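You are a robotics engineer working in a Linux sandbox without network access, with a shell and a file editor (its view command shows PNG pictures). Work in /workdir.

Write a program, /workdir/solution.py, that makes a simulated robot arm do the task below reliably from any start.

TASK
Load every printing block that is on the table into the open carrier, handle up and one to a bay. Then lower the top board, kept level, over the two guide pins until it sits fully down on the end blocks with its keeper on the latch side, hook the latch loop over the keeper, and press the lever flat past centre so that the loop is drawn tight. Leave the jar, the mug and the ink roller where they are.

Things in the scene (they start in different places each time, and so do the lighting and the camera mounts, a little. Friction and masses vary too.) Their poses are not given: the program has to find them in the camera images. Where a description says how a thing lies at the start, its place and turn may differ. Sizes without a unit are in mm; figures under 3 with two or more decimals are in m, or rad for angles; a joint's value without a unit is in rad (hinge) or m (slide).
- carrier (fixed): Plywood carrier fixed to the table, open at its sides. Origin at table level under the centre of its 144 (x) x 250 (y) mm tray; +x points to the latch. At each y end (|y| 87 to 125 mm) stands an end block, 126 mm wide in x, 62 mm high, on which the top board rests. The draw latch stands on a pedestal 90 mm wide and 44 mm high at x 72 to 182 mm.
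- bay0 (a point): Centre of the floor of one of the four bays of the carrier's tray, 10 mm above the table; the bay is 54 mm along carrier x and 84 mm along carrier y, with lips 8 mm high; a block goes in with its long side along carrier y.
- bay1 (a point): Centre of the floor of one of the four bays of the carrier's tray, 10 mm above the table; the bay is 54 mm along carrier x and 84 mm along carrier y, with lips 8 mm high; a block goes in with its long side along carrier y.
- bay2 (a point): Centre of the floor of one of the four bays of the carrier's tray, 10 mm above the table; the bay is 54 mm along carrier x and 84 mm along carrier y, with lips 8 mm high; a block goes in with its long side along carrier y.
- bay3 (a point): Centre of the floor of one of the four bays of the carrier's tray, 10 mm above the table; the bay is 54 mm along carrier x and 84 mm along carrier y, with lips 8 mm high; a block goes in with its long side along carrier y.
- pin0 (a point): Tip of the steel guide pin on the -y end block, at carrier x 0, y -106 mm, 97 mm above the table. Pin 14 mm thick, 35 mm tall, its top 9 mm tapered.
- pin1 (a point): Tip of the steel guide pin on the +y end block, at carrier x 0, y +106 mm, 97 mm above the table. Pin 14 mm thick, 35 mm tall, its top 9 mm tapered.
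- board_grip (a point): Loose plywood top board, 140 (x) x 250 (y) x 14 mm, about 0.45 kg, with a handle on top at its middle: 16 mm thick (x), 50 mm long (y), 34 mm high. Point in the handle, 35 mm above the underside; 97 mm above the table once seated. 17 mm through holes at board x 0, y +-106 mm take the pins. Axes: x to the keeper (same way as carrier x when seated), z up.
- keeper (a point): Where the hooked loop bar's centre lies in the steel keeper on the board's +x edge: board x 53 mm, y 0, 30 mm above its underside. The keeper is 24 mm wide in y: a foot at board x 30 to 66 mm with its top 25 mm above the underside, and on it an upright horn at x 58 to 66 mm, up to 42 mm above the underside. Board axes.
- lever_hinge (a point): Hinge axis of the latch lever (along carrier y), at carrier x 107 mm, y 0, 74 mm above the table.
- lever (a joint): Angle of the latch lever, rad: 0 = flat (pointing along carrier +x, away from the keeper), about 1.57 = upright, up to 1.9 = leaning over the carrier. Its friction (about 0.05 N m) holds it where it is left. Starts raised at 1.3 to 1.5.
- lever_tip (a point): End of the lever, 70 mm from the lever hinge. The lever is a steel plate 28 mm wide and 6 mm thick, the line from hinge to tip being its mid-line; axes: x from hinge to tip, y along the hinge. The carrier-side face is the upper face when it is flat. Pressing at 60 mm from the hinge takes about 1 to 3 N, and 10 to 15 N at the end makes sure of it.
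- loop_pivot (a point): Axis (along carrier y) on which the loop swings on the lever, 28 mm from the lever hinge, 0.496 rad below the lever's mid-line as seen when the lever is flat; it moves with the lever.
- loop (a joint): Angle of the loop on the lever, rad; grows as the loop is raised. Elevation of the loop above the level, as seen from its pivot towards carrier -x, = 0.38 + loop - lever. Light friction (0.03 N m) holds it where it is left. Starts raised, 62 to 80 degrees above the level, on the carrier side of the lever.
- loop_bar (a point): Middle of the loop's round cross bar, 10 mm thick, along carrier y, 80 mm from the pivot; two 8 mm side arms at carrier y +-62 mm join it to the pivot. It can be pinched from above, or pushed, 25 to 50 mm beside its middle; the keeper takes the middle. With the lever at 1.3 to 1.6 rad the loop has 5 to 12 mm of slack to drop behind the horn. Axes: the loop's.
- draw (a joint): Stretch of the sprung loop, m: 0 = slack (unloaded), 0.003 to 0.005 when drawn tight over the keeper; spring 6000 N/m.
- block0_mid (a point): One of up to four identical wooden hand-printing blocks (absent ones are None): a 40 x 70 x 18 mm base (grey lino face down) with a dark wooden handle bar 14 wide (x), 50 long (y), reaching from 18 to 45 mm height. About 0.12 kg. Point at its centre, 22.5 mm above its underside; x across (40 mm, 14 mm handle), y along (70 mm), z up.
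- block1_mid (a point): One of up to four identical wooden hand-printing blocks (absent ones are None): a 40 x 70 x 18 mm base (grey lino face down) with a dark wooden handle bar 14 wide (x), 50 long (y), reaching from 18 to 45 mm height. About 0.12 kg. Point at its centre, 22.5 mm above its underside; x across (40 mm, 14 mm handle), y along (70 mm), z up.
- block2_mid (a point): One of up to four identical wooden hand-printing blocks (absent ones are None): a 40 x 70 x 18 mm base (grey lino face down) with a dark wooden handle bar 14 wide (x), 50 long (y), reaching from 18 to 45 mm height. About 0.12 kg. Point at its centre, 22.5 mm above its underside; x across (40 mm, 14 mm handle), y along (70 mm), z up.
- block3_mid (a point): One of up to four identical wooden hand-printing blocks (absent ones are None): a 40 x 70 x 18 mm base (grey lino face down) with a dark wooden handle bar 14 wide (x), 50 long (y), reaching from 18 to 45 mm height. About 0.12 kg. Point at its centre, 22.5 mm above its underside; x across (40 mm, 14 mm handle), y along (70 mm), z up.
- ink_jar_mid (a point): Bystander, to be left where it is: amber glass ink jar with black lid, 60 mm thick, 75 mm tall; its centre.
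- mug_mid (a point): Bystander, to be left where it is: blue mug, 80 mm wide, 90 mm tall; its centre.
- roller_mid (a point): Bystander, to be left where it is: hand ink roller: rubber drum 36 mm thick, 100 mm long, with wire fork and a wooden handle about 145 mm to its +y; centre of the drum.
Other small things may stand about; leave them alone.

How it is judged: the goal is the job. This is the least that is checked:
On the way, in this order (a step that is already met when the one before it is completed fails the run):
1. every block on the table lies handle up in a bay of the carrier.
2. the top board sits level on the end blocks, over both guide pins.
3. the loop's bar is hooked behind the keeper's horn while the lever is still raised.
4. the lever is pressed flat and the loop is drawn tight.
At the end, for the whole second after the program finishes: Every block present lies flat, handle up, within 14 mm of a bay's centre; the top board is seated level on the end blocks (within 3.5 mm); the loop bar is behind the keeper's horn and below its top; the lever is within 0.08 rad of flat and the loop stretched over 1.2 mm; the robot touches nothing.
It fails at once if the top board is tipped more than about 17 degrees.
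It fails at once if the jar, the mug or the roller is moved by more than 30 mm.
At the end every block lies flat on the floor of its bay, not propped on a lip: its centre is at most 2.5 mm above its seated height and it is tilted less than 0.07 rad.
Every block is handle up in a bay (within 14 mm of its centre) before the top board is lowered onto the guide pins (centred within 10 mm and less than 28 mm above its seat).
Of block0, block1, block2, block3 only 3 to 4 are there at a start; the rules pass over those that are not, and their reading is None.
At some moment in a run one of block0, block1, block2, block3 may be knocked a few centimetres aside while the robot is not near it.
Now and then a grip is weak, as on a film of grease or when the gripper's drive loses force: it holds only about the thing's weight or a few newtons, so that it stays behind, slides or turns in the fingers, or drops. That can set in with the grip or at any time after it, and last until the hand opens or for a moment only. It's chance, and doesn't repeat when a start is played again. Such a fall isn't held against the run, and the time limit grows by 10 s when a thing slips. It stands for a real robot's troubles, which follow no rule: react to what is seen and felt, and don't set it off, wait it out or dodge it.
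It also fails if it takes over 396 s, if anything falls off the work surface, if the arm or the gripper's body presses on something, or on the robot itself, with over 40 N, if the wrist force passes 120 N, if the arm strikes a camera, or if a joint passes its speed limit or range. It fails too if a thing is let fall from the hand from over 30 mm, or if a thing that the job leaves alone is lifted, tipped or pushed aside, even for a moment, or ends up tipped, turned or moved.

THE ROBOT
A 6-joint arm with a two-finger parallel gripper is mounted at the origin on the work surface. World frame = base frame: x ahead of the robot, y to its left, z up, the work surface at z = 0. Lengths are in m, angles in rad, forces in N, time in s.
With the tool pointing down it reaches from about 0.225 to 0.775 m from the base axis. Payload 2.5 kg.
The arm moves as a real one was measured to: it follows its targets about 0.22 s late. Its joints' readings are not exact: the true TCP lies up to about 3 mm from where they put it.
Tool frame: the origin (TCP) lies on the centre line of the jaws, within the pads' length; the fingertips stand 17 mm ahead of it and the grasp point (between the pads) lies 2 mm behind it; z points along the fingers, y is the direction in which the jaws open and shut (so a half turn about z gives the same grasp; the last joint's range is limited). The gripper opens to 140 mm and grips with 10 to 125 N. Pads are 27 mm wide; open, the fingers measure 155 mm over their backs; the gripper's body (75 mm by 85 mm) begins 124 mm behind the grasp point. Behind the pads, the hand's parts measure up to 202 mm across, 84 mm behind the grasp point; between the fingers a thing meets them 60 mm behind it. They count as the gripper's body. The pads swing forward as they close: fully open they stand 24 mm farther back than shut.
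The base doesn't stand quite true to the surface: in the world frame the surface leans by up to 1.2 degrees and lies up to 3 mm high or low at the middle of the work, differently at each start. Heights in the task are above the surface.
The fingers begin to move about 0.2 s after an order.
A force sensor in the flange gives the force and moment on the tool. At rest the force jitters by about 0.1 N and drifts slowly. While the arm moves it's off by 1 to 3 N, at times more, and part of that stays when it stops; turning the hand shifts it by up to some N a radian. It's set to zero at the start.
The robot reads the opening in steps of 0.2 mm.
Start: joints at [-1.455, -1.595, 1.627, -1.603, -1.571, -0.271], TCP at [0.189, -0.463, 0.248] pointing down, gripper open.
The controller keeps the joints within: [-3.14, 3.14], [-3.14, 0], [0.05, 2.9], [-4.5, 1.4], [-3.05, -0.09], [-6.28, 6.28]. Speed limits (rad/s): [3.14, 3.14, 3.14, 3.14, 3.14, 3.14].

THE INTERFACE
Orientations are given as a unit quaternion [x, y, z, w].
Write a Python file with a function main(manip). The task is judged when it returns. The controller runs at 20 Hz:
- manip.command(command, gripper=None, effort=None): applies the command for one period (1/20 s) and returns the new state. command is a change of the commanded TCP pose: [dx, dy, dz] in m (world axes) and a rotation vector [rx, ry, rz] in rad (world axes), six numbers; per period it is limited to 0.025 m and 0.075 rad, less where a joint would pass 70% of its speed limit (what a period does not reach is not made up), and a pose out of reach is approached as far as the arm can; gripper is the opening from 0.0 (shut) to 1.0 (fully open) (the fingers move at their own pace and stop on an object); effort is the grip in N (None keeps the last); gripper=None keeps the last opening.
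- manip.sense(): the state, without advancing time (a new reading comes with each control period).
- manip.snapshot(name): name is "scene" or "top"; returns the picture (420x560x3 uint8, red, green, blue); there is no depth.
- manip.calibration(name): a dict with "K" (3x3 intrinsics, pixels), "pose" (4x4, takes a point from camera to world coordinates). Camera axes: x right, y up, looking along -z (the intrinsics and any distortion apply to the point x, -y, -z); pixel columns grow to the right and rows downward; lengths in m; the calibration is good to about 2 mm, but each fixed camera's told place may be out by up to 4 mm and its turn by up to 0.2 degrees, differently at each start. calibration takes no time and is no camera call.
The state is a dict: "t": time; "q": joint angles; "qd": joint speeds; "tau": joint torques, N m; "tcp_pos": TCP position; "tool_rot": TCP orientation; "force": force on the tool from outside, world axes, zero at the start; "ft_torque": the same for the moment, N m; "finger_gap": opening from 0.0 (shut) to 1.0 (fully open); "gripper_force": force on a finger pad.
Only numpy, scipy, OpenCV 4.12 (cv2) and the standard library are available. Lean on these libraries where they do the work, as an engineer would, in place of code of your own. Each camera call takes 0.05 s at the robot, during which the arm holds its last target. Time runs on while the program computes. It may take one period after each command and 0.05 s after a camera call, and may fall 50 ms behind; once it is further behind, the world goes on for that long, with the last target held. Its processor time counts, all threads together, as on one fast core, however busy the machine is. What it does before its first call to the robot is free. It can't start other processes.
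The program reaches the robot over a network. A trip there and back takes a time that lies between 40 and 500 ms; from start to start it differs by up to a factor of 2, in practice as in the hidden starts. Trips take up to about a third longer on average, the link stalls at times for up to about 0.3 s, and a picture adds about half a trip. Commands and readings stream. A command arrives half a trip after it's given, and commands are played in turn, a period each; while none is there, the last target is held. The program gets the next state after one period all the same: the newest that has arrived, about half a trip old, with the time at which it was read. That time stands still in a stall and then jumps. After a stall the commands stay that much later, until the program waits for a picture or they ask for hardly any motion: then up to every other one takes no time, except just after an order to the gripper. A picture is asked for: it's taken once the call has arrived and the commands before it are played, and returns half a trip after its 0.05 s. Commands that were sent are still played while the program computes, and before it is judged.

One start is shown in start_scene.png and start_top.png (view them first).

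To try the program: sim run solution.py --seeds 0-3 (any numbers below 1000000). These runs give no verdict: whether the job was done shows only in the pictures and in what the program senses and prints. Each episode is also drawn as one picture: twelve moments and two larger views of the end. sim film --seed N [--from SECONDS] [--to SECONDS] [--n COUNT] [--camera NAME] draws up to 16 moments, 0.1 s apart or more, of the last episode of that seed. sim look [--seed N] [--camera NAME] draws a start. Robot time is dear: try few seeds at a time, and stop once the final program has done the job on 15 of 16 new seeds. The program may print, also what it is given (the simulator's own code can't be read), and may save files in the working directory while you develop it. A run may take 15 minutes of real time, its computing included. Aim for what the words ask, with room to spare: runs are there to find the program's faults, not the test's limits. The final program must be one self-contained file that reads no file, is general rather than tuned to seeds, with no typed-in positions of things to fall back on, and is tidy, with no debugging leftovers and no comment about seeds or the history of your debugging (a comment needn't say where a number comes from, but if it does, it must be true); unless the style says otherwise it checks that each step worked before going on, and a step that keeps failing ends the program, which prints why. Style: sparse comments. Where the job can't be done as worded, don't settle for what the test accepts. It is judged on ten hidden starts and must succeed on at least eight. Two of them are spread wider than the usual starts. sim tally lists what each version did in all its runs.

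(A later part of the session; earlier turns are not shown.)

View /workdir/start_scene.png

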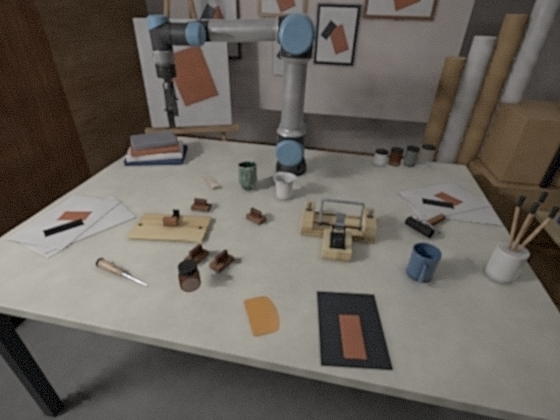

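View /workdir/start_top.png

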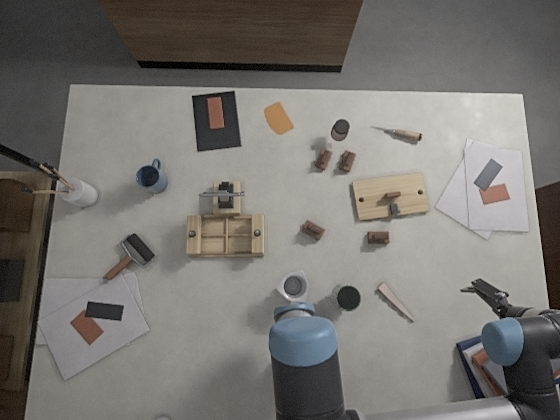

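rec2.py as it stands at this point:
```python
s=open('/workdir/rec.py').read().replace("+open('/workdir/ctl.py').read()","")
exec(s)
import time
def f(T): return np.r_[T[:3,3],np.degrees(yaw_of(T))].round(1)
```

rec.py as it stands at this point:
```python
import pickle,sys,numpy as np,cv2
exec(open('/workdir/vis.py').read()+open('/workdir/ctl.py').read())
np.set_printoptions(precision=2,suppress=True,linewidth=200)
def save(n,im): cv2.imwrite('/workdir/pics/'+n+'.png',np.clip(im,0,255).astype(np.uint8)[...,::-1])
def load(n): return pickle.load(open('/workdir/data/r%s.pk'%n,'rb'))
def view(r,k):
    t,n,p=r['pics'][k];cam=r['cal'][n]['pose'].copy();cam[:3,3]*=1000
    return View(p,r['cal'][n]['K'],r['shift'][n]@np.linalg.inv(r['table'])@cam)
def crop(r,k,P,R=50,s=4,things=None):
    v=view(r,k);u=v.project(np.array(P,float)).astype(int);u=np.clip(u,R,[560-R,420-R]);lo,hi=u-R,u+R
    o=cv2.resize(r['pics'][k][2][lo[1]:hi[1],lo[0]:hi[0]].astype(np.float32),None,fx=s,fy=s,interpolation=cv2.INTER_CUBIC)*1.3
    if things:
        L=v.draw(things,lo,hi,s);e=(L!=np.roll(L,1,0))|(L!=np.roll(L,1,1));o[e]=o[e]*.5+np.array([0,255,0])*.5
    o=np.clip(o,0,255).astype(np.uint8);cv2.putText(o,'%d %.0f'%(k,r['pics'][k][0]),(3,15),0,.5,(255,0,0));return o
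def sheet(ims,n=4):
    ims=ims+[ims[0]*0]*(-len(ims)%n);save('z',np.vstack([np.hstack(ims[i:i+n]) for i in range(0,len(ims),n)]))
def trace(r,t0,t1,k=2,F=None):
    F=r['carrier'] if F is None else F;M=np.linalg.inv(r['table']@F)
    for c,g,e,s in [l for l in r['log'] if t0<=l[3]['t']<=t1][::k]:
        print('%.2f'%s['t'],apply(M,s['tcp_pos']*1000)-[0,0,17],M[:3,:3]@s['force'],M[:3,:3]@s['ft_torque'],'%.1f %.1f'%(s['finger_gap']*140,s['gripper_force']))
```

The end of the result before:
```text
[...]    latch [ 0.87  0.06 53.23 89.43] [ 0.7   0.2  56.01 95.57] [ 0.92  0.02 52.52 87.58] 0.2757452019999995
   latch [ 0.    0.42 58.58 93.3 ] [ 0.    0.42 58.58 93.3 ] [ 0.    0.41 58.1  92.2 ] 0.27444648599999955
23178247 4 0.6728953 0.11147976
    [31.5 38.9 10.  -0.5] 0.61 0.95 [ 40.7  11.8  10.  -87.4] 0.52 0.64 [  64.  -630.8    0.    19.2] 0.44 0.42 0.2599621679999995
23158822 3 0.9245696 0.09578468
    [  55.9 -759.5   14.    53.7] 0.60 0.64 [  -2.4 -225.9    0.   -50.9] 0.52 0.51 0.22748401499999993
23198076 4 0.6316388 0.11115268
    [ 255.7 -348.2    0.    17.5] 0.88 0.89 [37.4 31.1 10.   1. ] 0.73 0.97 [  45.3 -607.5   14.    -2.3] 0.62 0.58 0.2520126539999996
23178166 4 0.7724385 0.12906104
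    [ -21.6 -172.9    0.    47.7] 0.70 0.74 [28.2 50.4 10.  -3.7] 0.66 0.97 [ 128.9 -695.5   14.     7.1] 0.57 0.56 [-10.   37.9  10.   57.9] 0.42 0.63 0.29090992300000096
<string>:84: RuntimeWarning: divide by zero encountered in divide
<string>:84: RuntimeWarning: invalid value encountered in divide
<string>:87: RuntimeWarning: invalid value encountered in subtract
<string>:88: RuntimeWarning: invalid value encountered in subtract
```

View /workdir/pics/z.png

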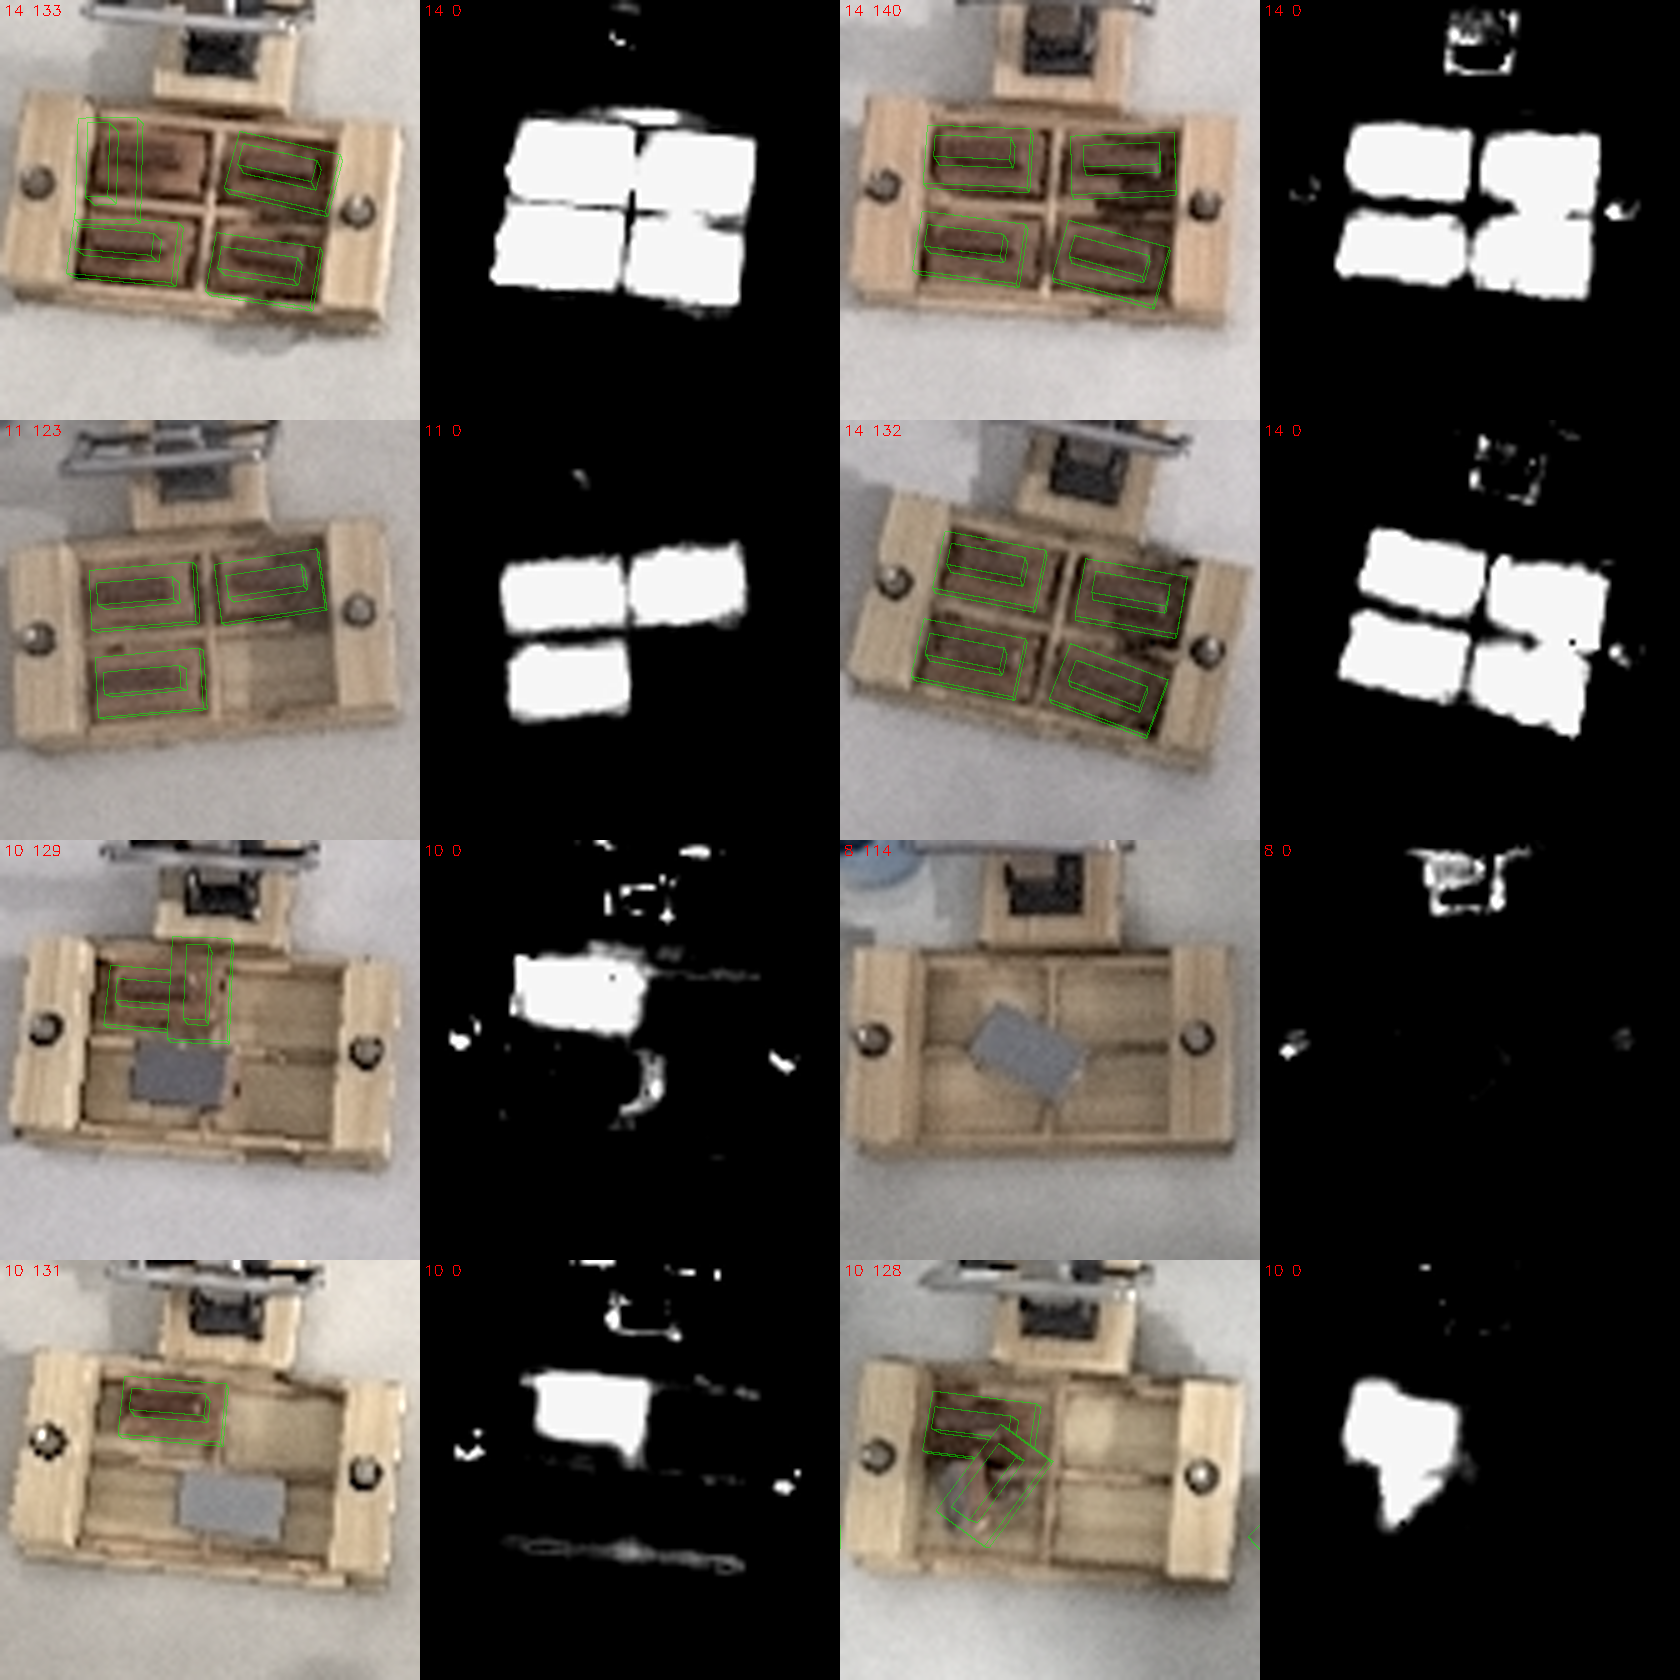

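```bash
cd /workdir; cat > t4.py <<'E'
from rec2 import *
rng=np.random.default_rng(0)
R=[load(n) for n in (22563516,22840197,22849911,22823849)]
for wl,wr,its in ((.15,2,1),(.15,2,3),(.4,2,3),(0,2,3),(.15,0,3),(.15,4,3),(.15,-1,3)):
  E=[]
  for r in R:
    C=r['carrier'];B=r['board'];cnt=3 if r is R[2] else 4
    tops=[k for k,p in enumerate(r['pics']) if p[1]=='top']
    for m in range(1,cnt+1):
      v=view(r,tops[m+1]);ch=v.channels.copy()
      if wr<0: v.channels=np.dstack([(ch[...,0]-ch[...,1]/2)*3,ch[...,1],ch[...,2]])
      else: v.channels=ch*np.float32([1,wr/2,wl/.15])
      P=[C@pose(*b,10) for b in BAYS[:m]]
      for rep in range(2):
        T=P[-1]@pose(*rng.uniform(-6,6,2),0,rng.uniform(-.12,.12))
        for i in range(its): T=v.refine(BLOCK,T,[(TRAY+PEDESTAL,C)]+[(BLOCK,p) for p in P[:-1]],[(ENDS,C)])[0]
        E.append(f(np.linalg.inv(P[-1])@T)[[0,1,3]])
  E=np.array(E);print(wl,wr,its,E.mean(0),E.std(0),np.abs(E).max(0))
  if wr<0 or its==1:print(E.T)
# unchanged-block test in the scene view
for r in R:
    C=r['carrier'];v=view(r,0);F=BlockFinder(v,C,r['board']);out=[]
    for i in range(F.count):
        T=min([b[0] for b in F.find(view(r,2+3*i),r['board']) if apart(b[0],C)>100],key=lambda T:apart(T,C))
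        a,b=view(r,3+3*i),view(r,4+3*i);lo,hi=a.window(apply(T,corners(*BLOCK)),2)
        def cut(v,d=(0,0)): return cv2.GaussianBlur(v.darkwood,(0,0),1)[lo[1]+d[1]:hi[1]+d[1],lo[0]+d[0]:hi[0]+d[0]]
        g=lambda v:cv2.GaussianBlur(v.channels[...,1],(0,0),1)
        res=cv2.matchTemplate(g(b)[lo[1]-4:hi[1]+4,lo[0]-4:hi[0]+4],g(a)[lo[1]:hi[1],lo[0]:hi[0]],cv2.TM_CCOEFF_NORMED)
        print(np.array(cv2.minMaxLoc(res)[3])-4,'%.3f'%res[4,4],np.array([res[1,4],res[7,4],res[4,0],res[4,8]]))
E
OMP_NUM_THREADS=1 OPENBLAS_NUM_THREADS=1 python3 t4.py
```

```text
0.15 2 1 [ 0.33  0.62 -0.86] [2.29 3.08 2.82] [5.8 6.2 6.7]
[[-2.4 -2.6 -1.4  4.7 -1.5 -2.  -1.5 -1.7 -1.1  5.8  0.4  0.4 -0.   0.6 -0.3  4.1 -0.8 -0.8 -1.7  3.2 -0.1 -0.  -0.5 -0.6 -0.7  3.2  3.7  0.6 -1.4  4.3]
 [-3.8  4.4  4.8  4.2 -2.   4.9  1.9  2.3 -0.9  1.1  0.2  0.9  6.2 -1.2  0.5 -2.5  3.   4.3 -1.5 -2.8 -3.4 -3.2  0.1 -1.   5.5  1.4 -4.2 -4.2  2.6  1. ]
 [ 0.3  0.9 -2.5 -2.5  2.3 -0.6 -2.7 -2.2 -2.4  1.6 -6.7 -6.5  6.1 -2.4 -1.1  2.   0.2  0.1 -5.6 -5.3 -0.3  0.5 -1.8 -1.4 -0.   2.2  0.2  0.1 -2.   3.6]]
0.15 2 3 [ 0.5   1.65 -0.24] [2.72 4.41 4.28] [ 8.3 13.6 15.4]
0.4 2 3 [-0.14  0.54 -1.33] [2.85 3.53 3.99] [8.5 6.2 9.7]
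0 2 3 [ 1.63  0.89 -1.67] [ 3.56  4.28 10.16] [13.2 17.8 53. ]
0.15 0 3 [-1.25  1.82 -0.88] [3.53 4.14 2.8 ] [9.5 8.6 8.4]
0.15 4 3 [-0.3   0.81 -0.96] [2.56 4.16 3.65] [ 9.3 14.4 15.1]
0.15 -1 3 [-0.03 -0.05 -0.59] [2.18 2.98 2.35] [5.8 8.4 6.4]
[[-1.7 -1.7 -2.3 -2.2 -2.1 -1.9  3.9  5.8 -0.9 -1.  -1.2 -1.4  1.6 -1.9  1.1  2.6 -0.7 -0.7  4.6 -2.3 -0.3 -0.3  0.4  0.2 -1.5 -0.4  0.1 -0.   4.3 -1.1]
 [-1.4 -1.3  3.9 -2.2 -1.9  4.4  1.9 -8.4 -1.1  0.3 -0.6 -3.5 -1.2 -1.5  2.8  5.8 -0.6 -0.2 -0.2  5.5  0.5 -0.3  0.1 -0.1 -1.8  1.7 -2.4 -3.4 -1.6  5.4]
 [ 1.1  1.2 -1.2 -2.5  0.7  1.3  2.6 -3.6 -1.8 -1.8 -2.8 -4.4  4.   0.9 -2.6 -6.4 -0.1 -0.2  2.9 -2.9  0.   0.3 -2.  -1.8  0.3 -3.4 -0.2  0.6  2.9  1.2]]
[0 0] 0.998 [0.76 0.75 0.77 0.78]
[0 0] 0.998 [0.82 0.83 0.77 0.79]
[0 0] 0.999 [0.74 0.74 0.81 0.86]
[0 0] 0.999 [0.68 0.74 0.78 0.78]
[0 0] 0.999 [0.8  0.8  0.66 0.67]
[0 0] 0.997 [0.76 0.76 0.76 0.8 ]
[0 0] 0.999 [0.78 0.74 0.72 0.74]
[0 0] 0.973 [0.7  0.78 0.61 0.56]
[0 0] 0.999 [0.78 0.77 0.82 0.8 ]
[0 0] 0.998 [0.69 0.67 0.91 0.88]
[0 0] 0.997 [0.68 0.67 0.78 0.78]
[0 0] 0.998 [0.8  0.87 0.71 0.55]
[0 0] 0.998 [0.73 0.76 0.81 0.78]
[0 0] 0.997 [0.8  0.8  0.58 0.57]
[0 0] 0.997 [0.7  0.68 0.85 0.83]
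```

```bash
cd /workdir; cat > t5.py <<'E'
s=open('/workdir/rec.py').read().replace("+open('/workdir/ctl.py').read()",".replace('n += 1','n += 0').replace('uv[box, FACES[face]], n,','uv[box, FACES[face]], n+1+(box if MODE==1 else 0 if MODE==2 and solid is BLOCK else box if MODE==2 else box*2+int(face==5)),').replace('        return labels','            n += 2*len(solid)\\n        return labels')")
exec(s)
def f(T): return np.r_[T[:3,3],np.degrees(yaw_of(T))].round(1)
R=[load(n) for n in (22563516,22840197,22849911,22823849)]
for MODE in (1,2,3):
 for wy,wr,wl in ((3,2,.15),(3,0,.15),(3,2,.4),(3,1,0)):
  E=[];E2=[];rng=np.random.default_rng(0)
  for r in R:
    C=r['carrier'];B=r['board'];cnt=3 if r is R[2] else 4
    tops=[k for k,p in enumerate(r['pics']) if p[1]=='top']
    first=BlockFinder(view(r,0),C,B).first
    for m in range(0,cnt+1):
      v=view(r,tops[m+1]);ch=v.channels.copy()
      v.channels=np.dstack([(ch[...,0]-ch[...,1]/2)*wy,ch[...,1]*wr/2,ch[...,2]*wl/.15])
      if m==0:
        for T0 in first:
          e=[f(np.linalg.inv(T0)@v.refine(BLOCK,T0@pose(*rng.uniform(-4,4,2),0,rng.uniform(-.1,.1)),[(BOARD,B)]+[(BLOCK,p) for p in first if p is not T0])[0])[[0,1,3]] for i in range(3)]
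          E2+=list(e-np.mean(e,0))
        continue
      P=[C@pose(*b,10) for b in BAYS[:m]]
      for rep in range(2):
        T=P[-1]@pose(*rng.uniform(-6,6,2),0,rng.uniform(-.12,.12))
        for i in range(2): T=v.refine(BLOCK,T,[(TRAY+PEDESTAL,C)]+[(BLOCK,p) for p in P[:-1]],[(ENDS,C)])[0]
        E.append(f(np.linalg.inv(P[-1])@T)[[0,1,3]])
  E=np.array(E);print(MODE,wy,wr,wl,E.mean(0),E.std(0),np.abs(E).max(0),'table rep',np.abs(E2).max(0))
E
OMP_NUM_THREADS=1 OPENBLAS_NUM_THREADS=1 python3 t5.py
```

```text
Traceback (most recent call last):
  File "/workdir/t5.py", line 11, in <module>
    first=BlockFinder(view(r,0),C,B).first
          ~~~~~~~~~~~^^^^^^^^^^^^^^^
  File "<string>", line 209, in __init__
  File "<string>", line 123, in mask
  File "<string>", line 118, in draw
cv2.error: OpenCV(4.12.0) :-1: error: (-5:Bad argument) in function 'fillConvexPoly'
> Overload resolution failed:
>  - Scalar value for argument 'color' is not numeric
>  - Scalar value for argument 'color' is not numeric
```

```bash
cd /workdir; sed -i "s/n+1+(box if/n+1+int(box if/" t5.py; OMP_NUM_THREADS=1 OPENBLAS_NUM_THREADS=1 python3 t5.py
```

```text
1 3 2 0.15 [-0.75 -3.52  0.99] [1.23 6.9  5.29] [ 2.9 25.8 14.8] table rep [6.13 7.57 4.23]
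1 3 0 0.15 [-0.15 -3.53  2.87] [3.76 7.28 9.04] [14.6 21.1 26.9] table rep [ 8.83 18.17  6.6 ]
1 3 2 0.4 [-0.28 -1.27  0.99] [2.12 5.25 5.86] [ 5.8 19.  19.2] table rep [ 7.6  17.23  7.4 ]
1 3 1 0 [-0.16 -3.93  2.24] [3.81 6.48 7.13] [16.9 24.3 20.8] table rep [7.03 8.97 8.9 ]
2 3 2 0.15 [-0.49 -3.63 -0.37] [2.12 8.03 4.8 ] [ 6.9 30.3 15.5] table rep [ 5.87  3.53 22.57]
2 3 0 0.15 [-0.15 -3.22  2.04] [ 6.04 12.99 13.65] [21.  25.8 59.5] table rep [ 5.5   5.03 22.4 ]
2 3 2 0.4 [-0.68 -0.57 -0.2 ] [2.5  7.77 5.4 ] [ 6.7 23.  20.2] table rep [ 5.43  3.97 31.87]
2 3 1 0 [-0.3  -3.96 -0.76] [4.75 9.56 7.89] [13.9 29.3 17.8] table rep [ 6.5   1.57 16.8 ]
3 3 2 0.15 [-0.46 -2.   -0.17] [1.88 5.05 3.77] [ 4.7 21.1 12.1] table rep [ 3.    3.43 15.03]
3 3 0 0.15 [-0.96 -2.68 -0.39] [2.24 6.46 4.13] [ 4.7 23.6 12.2] table rep [4.83 3.7  3.03]
3 3 2 0.4 [-0.43 -0.67 -1.5 ] [2.09 4.39 3.58] [ 6.2 13.5 15.5] table rep [3.93 6.03 5.83]
3 3 1 0 [-0.69 -2.96  0.23] [2.2  6.55 4.33] [ 4.3 26.1 13.8] table rep [3.7  4.67 6.63]
```

```bash
cd /workdir; cat > t5.py <<'E'
from rec2 import *
R=[load(n) for n in (22563516,22840197,22849911,22823849)]
def ms(v,T,*a):
    return min((v.refine(BLOCK,T@pose(*d),*a) for d in ((3,4),(-3,4),(3,-4),(-3,-4))),key=lambda q:q[1])[0]
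for wy,wr,wl in ((0,2,.15),(3,2,.15),(3,2,.4),(2,2,.3),(2,1,.3)):
  E=[];E2=[];E3=[];rng=np.random.default_rng(0)
  for r in R:
    C=r['carrier'];B=r['board'];cnt=3 if r is R[2] else 4
    tops=[k for k,p in enumerate(r['pics']) if p[1]=='top']
    first=BlockFinder(view(r,0),C,B).first
    for m in range(0,cnt+1):
      v=view(r,tops[m+1] if m else 0);ch=v.channels.copy()
      v.channels=np.dstack([(ch[...,0]-ch[...,1]/2)*wy if wy else ch[...,0],ch[...,1]*wr/2,ch[...,2]*wl/.15])
      if m==0:
        for T0 in first:
          e=[f(np.linalg.inv(T0)@ms(v,T0@pose(*rng.uniform(-3,3,2),0,rng.uniform(-.1,.1)),[(BOARD,B)]+[(BLOCK,p) for p in first if p is not T0]))[[0,1,3]] for i in range(3)]
          E2+=list(e-np.mean(e,0));E3+=e
        continue
      P=[C@pose(*b,10) for b in BAYS[:m]]
      for rep in range(2):
        T=P[-1]@pose(*rng.uniform(-5,5,2),0,rng.uniform(-.12,.12))
        T=ms(v,T,[(TRAY+PEDESTAL,C)]+[(BLOCK,p) for p in P[:-1]],[(ENDS,C)])
        E.append(f(np.linalg.inv(P[-1])@T)[[0,1,3]])
  E=np.array(E);print(wy,wr,wl,E.mean(0),E.std(0),np.abs(E).max(0),'table rep',np.abs(E2).max(0),'vs single',np.abs(E3).max(0))
E
OMP_NUM_THREADS=1 OPENBLAS_NUM_THREADS=1 python3 t5.py
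```

```text
0 2 0.15 [0.18 1.25 0.01] [3.24 6.78 4.29] [ 8.2 25.  14.5] table rep [0.3  0.73 1.  ] vs single [0.5 1.1 1.1]
3 2 0.15 [ 0.24  1.31 -0.1 ] [2.78 3.04 2.8 ] [7.1 7.6 7.7] table rep [0.13 0.6  0.9 ] vs single [0.6 0.9 1.1]
3 2 0.4 [-0.12  1.16  0.02] [2.97 4.13 2.96] [7.1 8.5 6.9] table rep [0.33 1.17 1.57] vs single [1.3 1.9 2.6]
2 2 0.3 [-0.01  1.23  0.1 ] [2.84 4.25 3.1 ] [7.  8.6 6.6] table rep [0.27 0.87 0.67] vs single [1.2 1.8 2.7]
2 1 0.3 [-0.34  1.33 -0.29] [3.1  4.95 2.6 ] [ 7.6 16.5  6. ] table rep [0.27 1.23 1.5 ] vs single [2.  2.  2.8]
```

```bash
cd /workdir; cat > t6.py <<'E'
from rec2 import *
R=[load(n) for n in (22563516,22840197,22849911,22823849)]
ims=[]
for mode in range(4):
  E=[];S=[]
  for r in R:
    C=r['carrier'];B=r['board'];F=BlockFinder(view(r,0),C,B)
    tops=[k for k,p in enumerate(r['pics']) if p[1]=='top']
    v0=view(r,0);lin=lambda v:(v.red-F.hue*v.yellow)*(v.grey+.1);ref=np.median(lin(v0)[v0.mask(*[(BLOCK,T) for T in F.first])])
    for m in range(1,F.count+1):
      v=view(r,tops[m+1]);P=[C@pose(*b,10) for b in BAYS[:m]]
      w=[F.wood(v),np.clip(lin(v)/ref,0,1.2),np.clip((lin(v)-lin(v0))/ref,0,1.2),np.clip((lin(v)/ref-.4)/.4,0,1)][mode].astype(np.float32)
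      if m==F.count: rr=dict(r,pics=[(0,'top',np.dstack([w*160]*3))]);ims.append(crop(rr,0,C[:3,3],42,4,[(BLOCK,p) for p in P]))
      w=w*v.mask(([(-72,72,-95,95,10,20)],C))*~(cv2.dilate(np.uint8(v.mask(*[(BLOCK,p) for p in P[:-1]])),np.ones((3,3)))>0)
      T,s=peak(*v.search(w,28,[((-21,21,-36,36),1)],np.radians(np.arange(0,180,4)),9))
      E.append(f(np.linalg.inv(P[-1])@facing(T))[[0,1,3]]);S.append(s)
  E=np.array(E);print(mode,E.mean(0),E.std(0),np.abs(E).max(0),min(S));print(E.T)
sheet(ims,4)
E
OMP_NUM_THREADS=1 OPENBLAS_NUM_THREADS=1 python3 t6.py 2>/dev/null
```

View /workdir/pics/z.png

```text
0 [-2.55 -3.7  15.15] [ 2.77  8.39 35.85] [ 8.2 22.7 94.4] 0.59246933
[[  2.7  -6.3   0.7  -8.2  -2.1  -3.1  -2.1  -6.2  -2.4  -3.9  -0.1  -0.7  -3.8  -0.7  -2. ]
 [-22.7 -15.2  18.7  -1.   -3.8  -0.8  -1.   -0.9  -3.9  -1.4  -6.   -1.9  -4.3  -7.7  -3.6]
 [ 94.4  78.4  86.4   2.4  -6.6  -6.6   1.4  -6.6  -2.9   1.1  -2.9  -0.8  -4.8  -0.8  -4.8]]
1 [ 0.29 -2.14 -3.25] [1.53 1.35 9.97] [ 3.9  4.7 25.6] 0.54737633
[[  0.3   1.4   0.    0.7   1.   -0.3   0.8  -3.2   1.   -1.    0.3  -0.7   1.5  -1.3   3.9]
 [ -1.8  -2.3  -2.5   0.   -0.9  -4.   -4.2  -1.1  -1.3  -1.8  -3.   -1.9  -0.2  -4.7  -2.4]
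 [ -5.6   2.4 -25.6 -25.6  -6.6   1.4   1.4   1.4  -2.9   1.1  -2.9  -0.8  -0.8  -0.8  15.2]]
2 [-1.69 -2.09  0.22] [1.   1.76 2.96] [3.2 5.1 5.6] 0.6480382
[[-2.3 -1.6 -2.9 -2.3 -2.  -0.1 -2.2 -3.2 -2.4 -0.6  0.3 -0.7 -1.4 -1.3 -2.6]
 [-5.1 -2.6 -2.8 -0.3 -0.8 -1.  -4.  -1.1 -3.9  1.2 -3.  -1.9 -0.7 -4.7 -0.6]
 [-5.6  2.4  2.4 -5.6  1.4  5.4  1.4  1.4 -2.9  1.1  1.1 -0.8  3.2 -0.8 -0.8]]
3 [-0.38 -1.85 -0.85] [2.07 2.12 5.1 ] [ 5.9  6.  17.6] 0.59831053
[[ -2.7   1.   -5.9  -2.3   1.   -0.1   0.8  -0.2   0.6  -0.6  -0.1  -0.7   1.5  -1.3   3.3]
 [ -2.2   0.7  -3.2  -0.3  -0.9  -1.   -4.2  -1.2  -4.3   1.2  -6.   -1.9  -0.2  -4.7   0.5]
 [-17.6   2.4   2.4  -5.6   1.4   1.4   1.4   1.4  -2.9   1.1  -2.9  -0.8   3.2  -0.8   3.2]]
```

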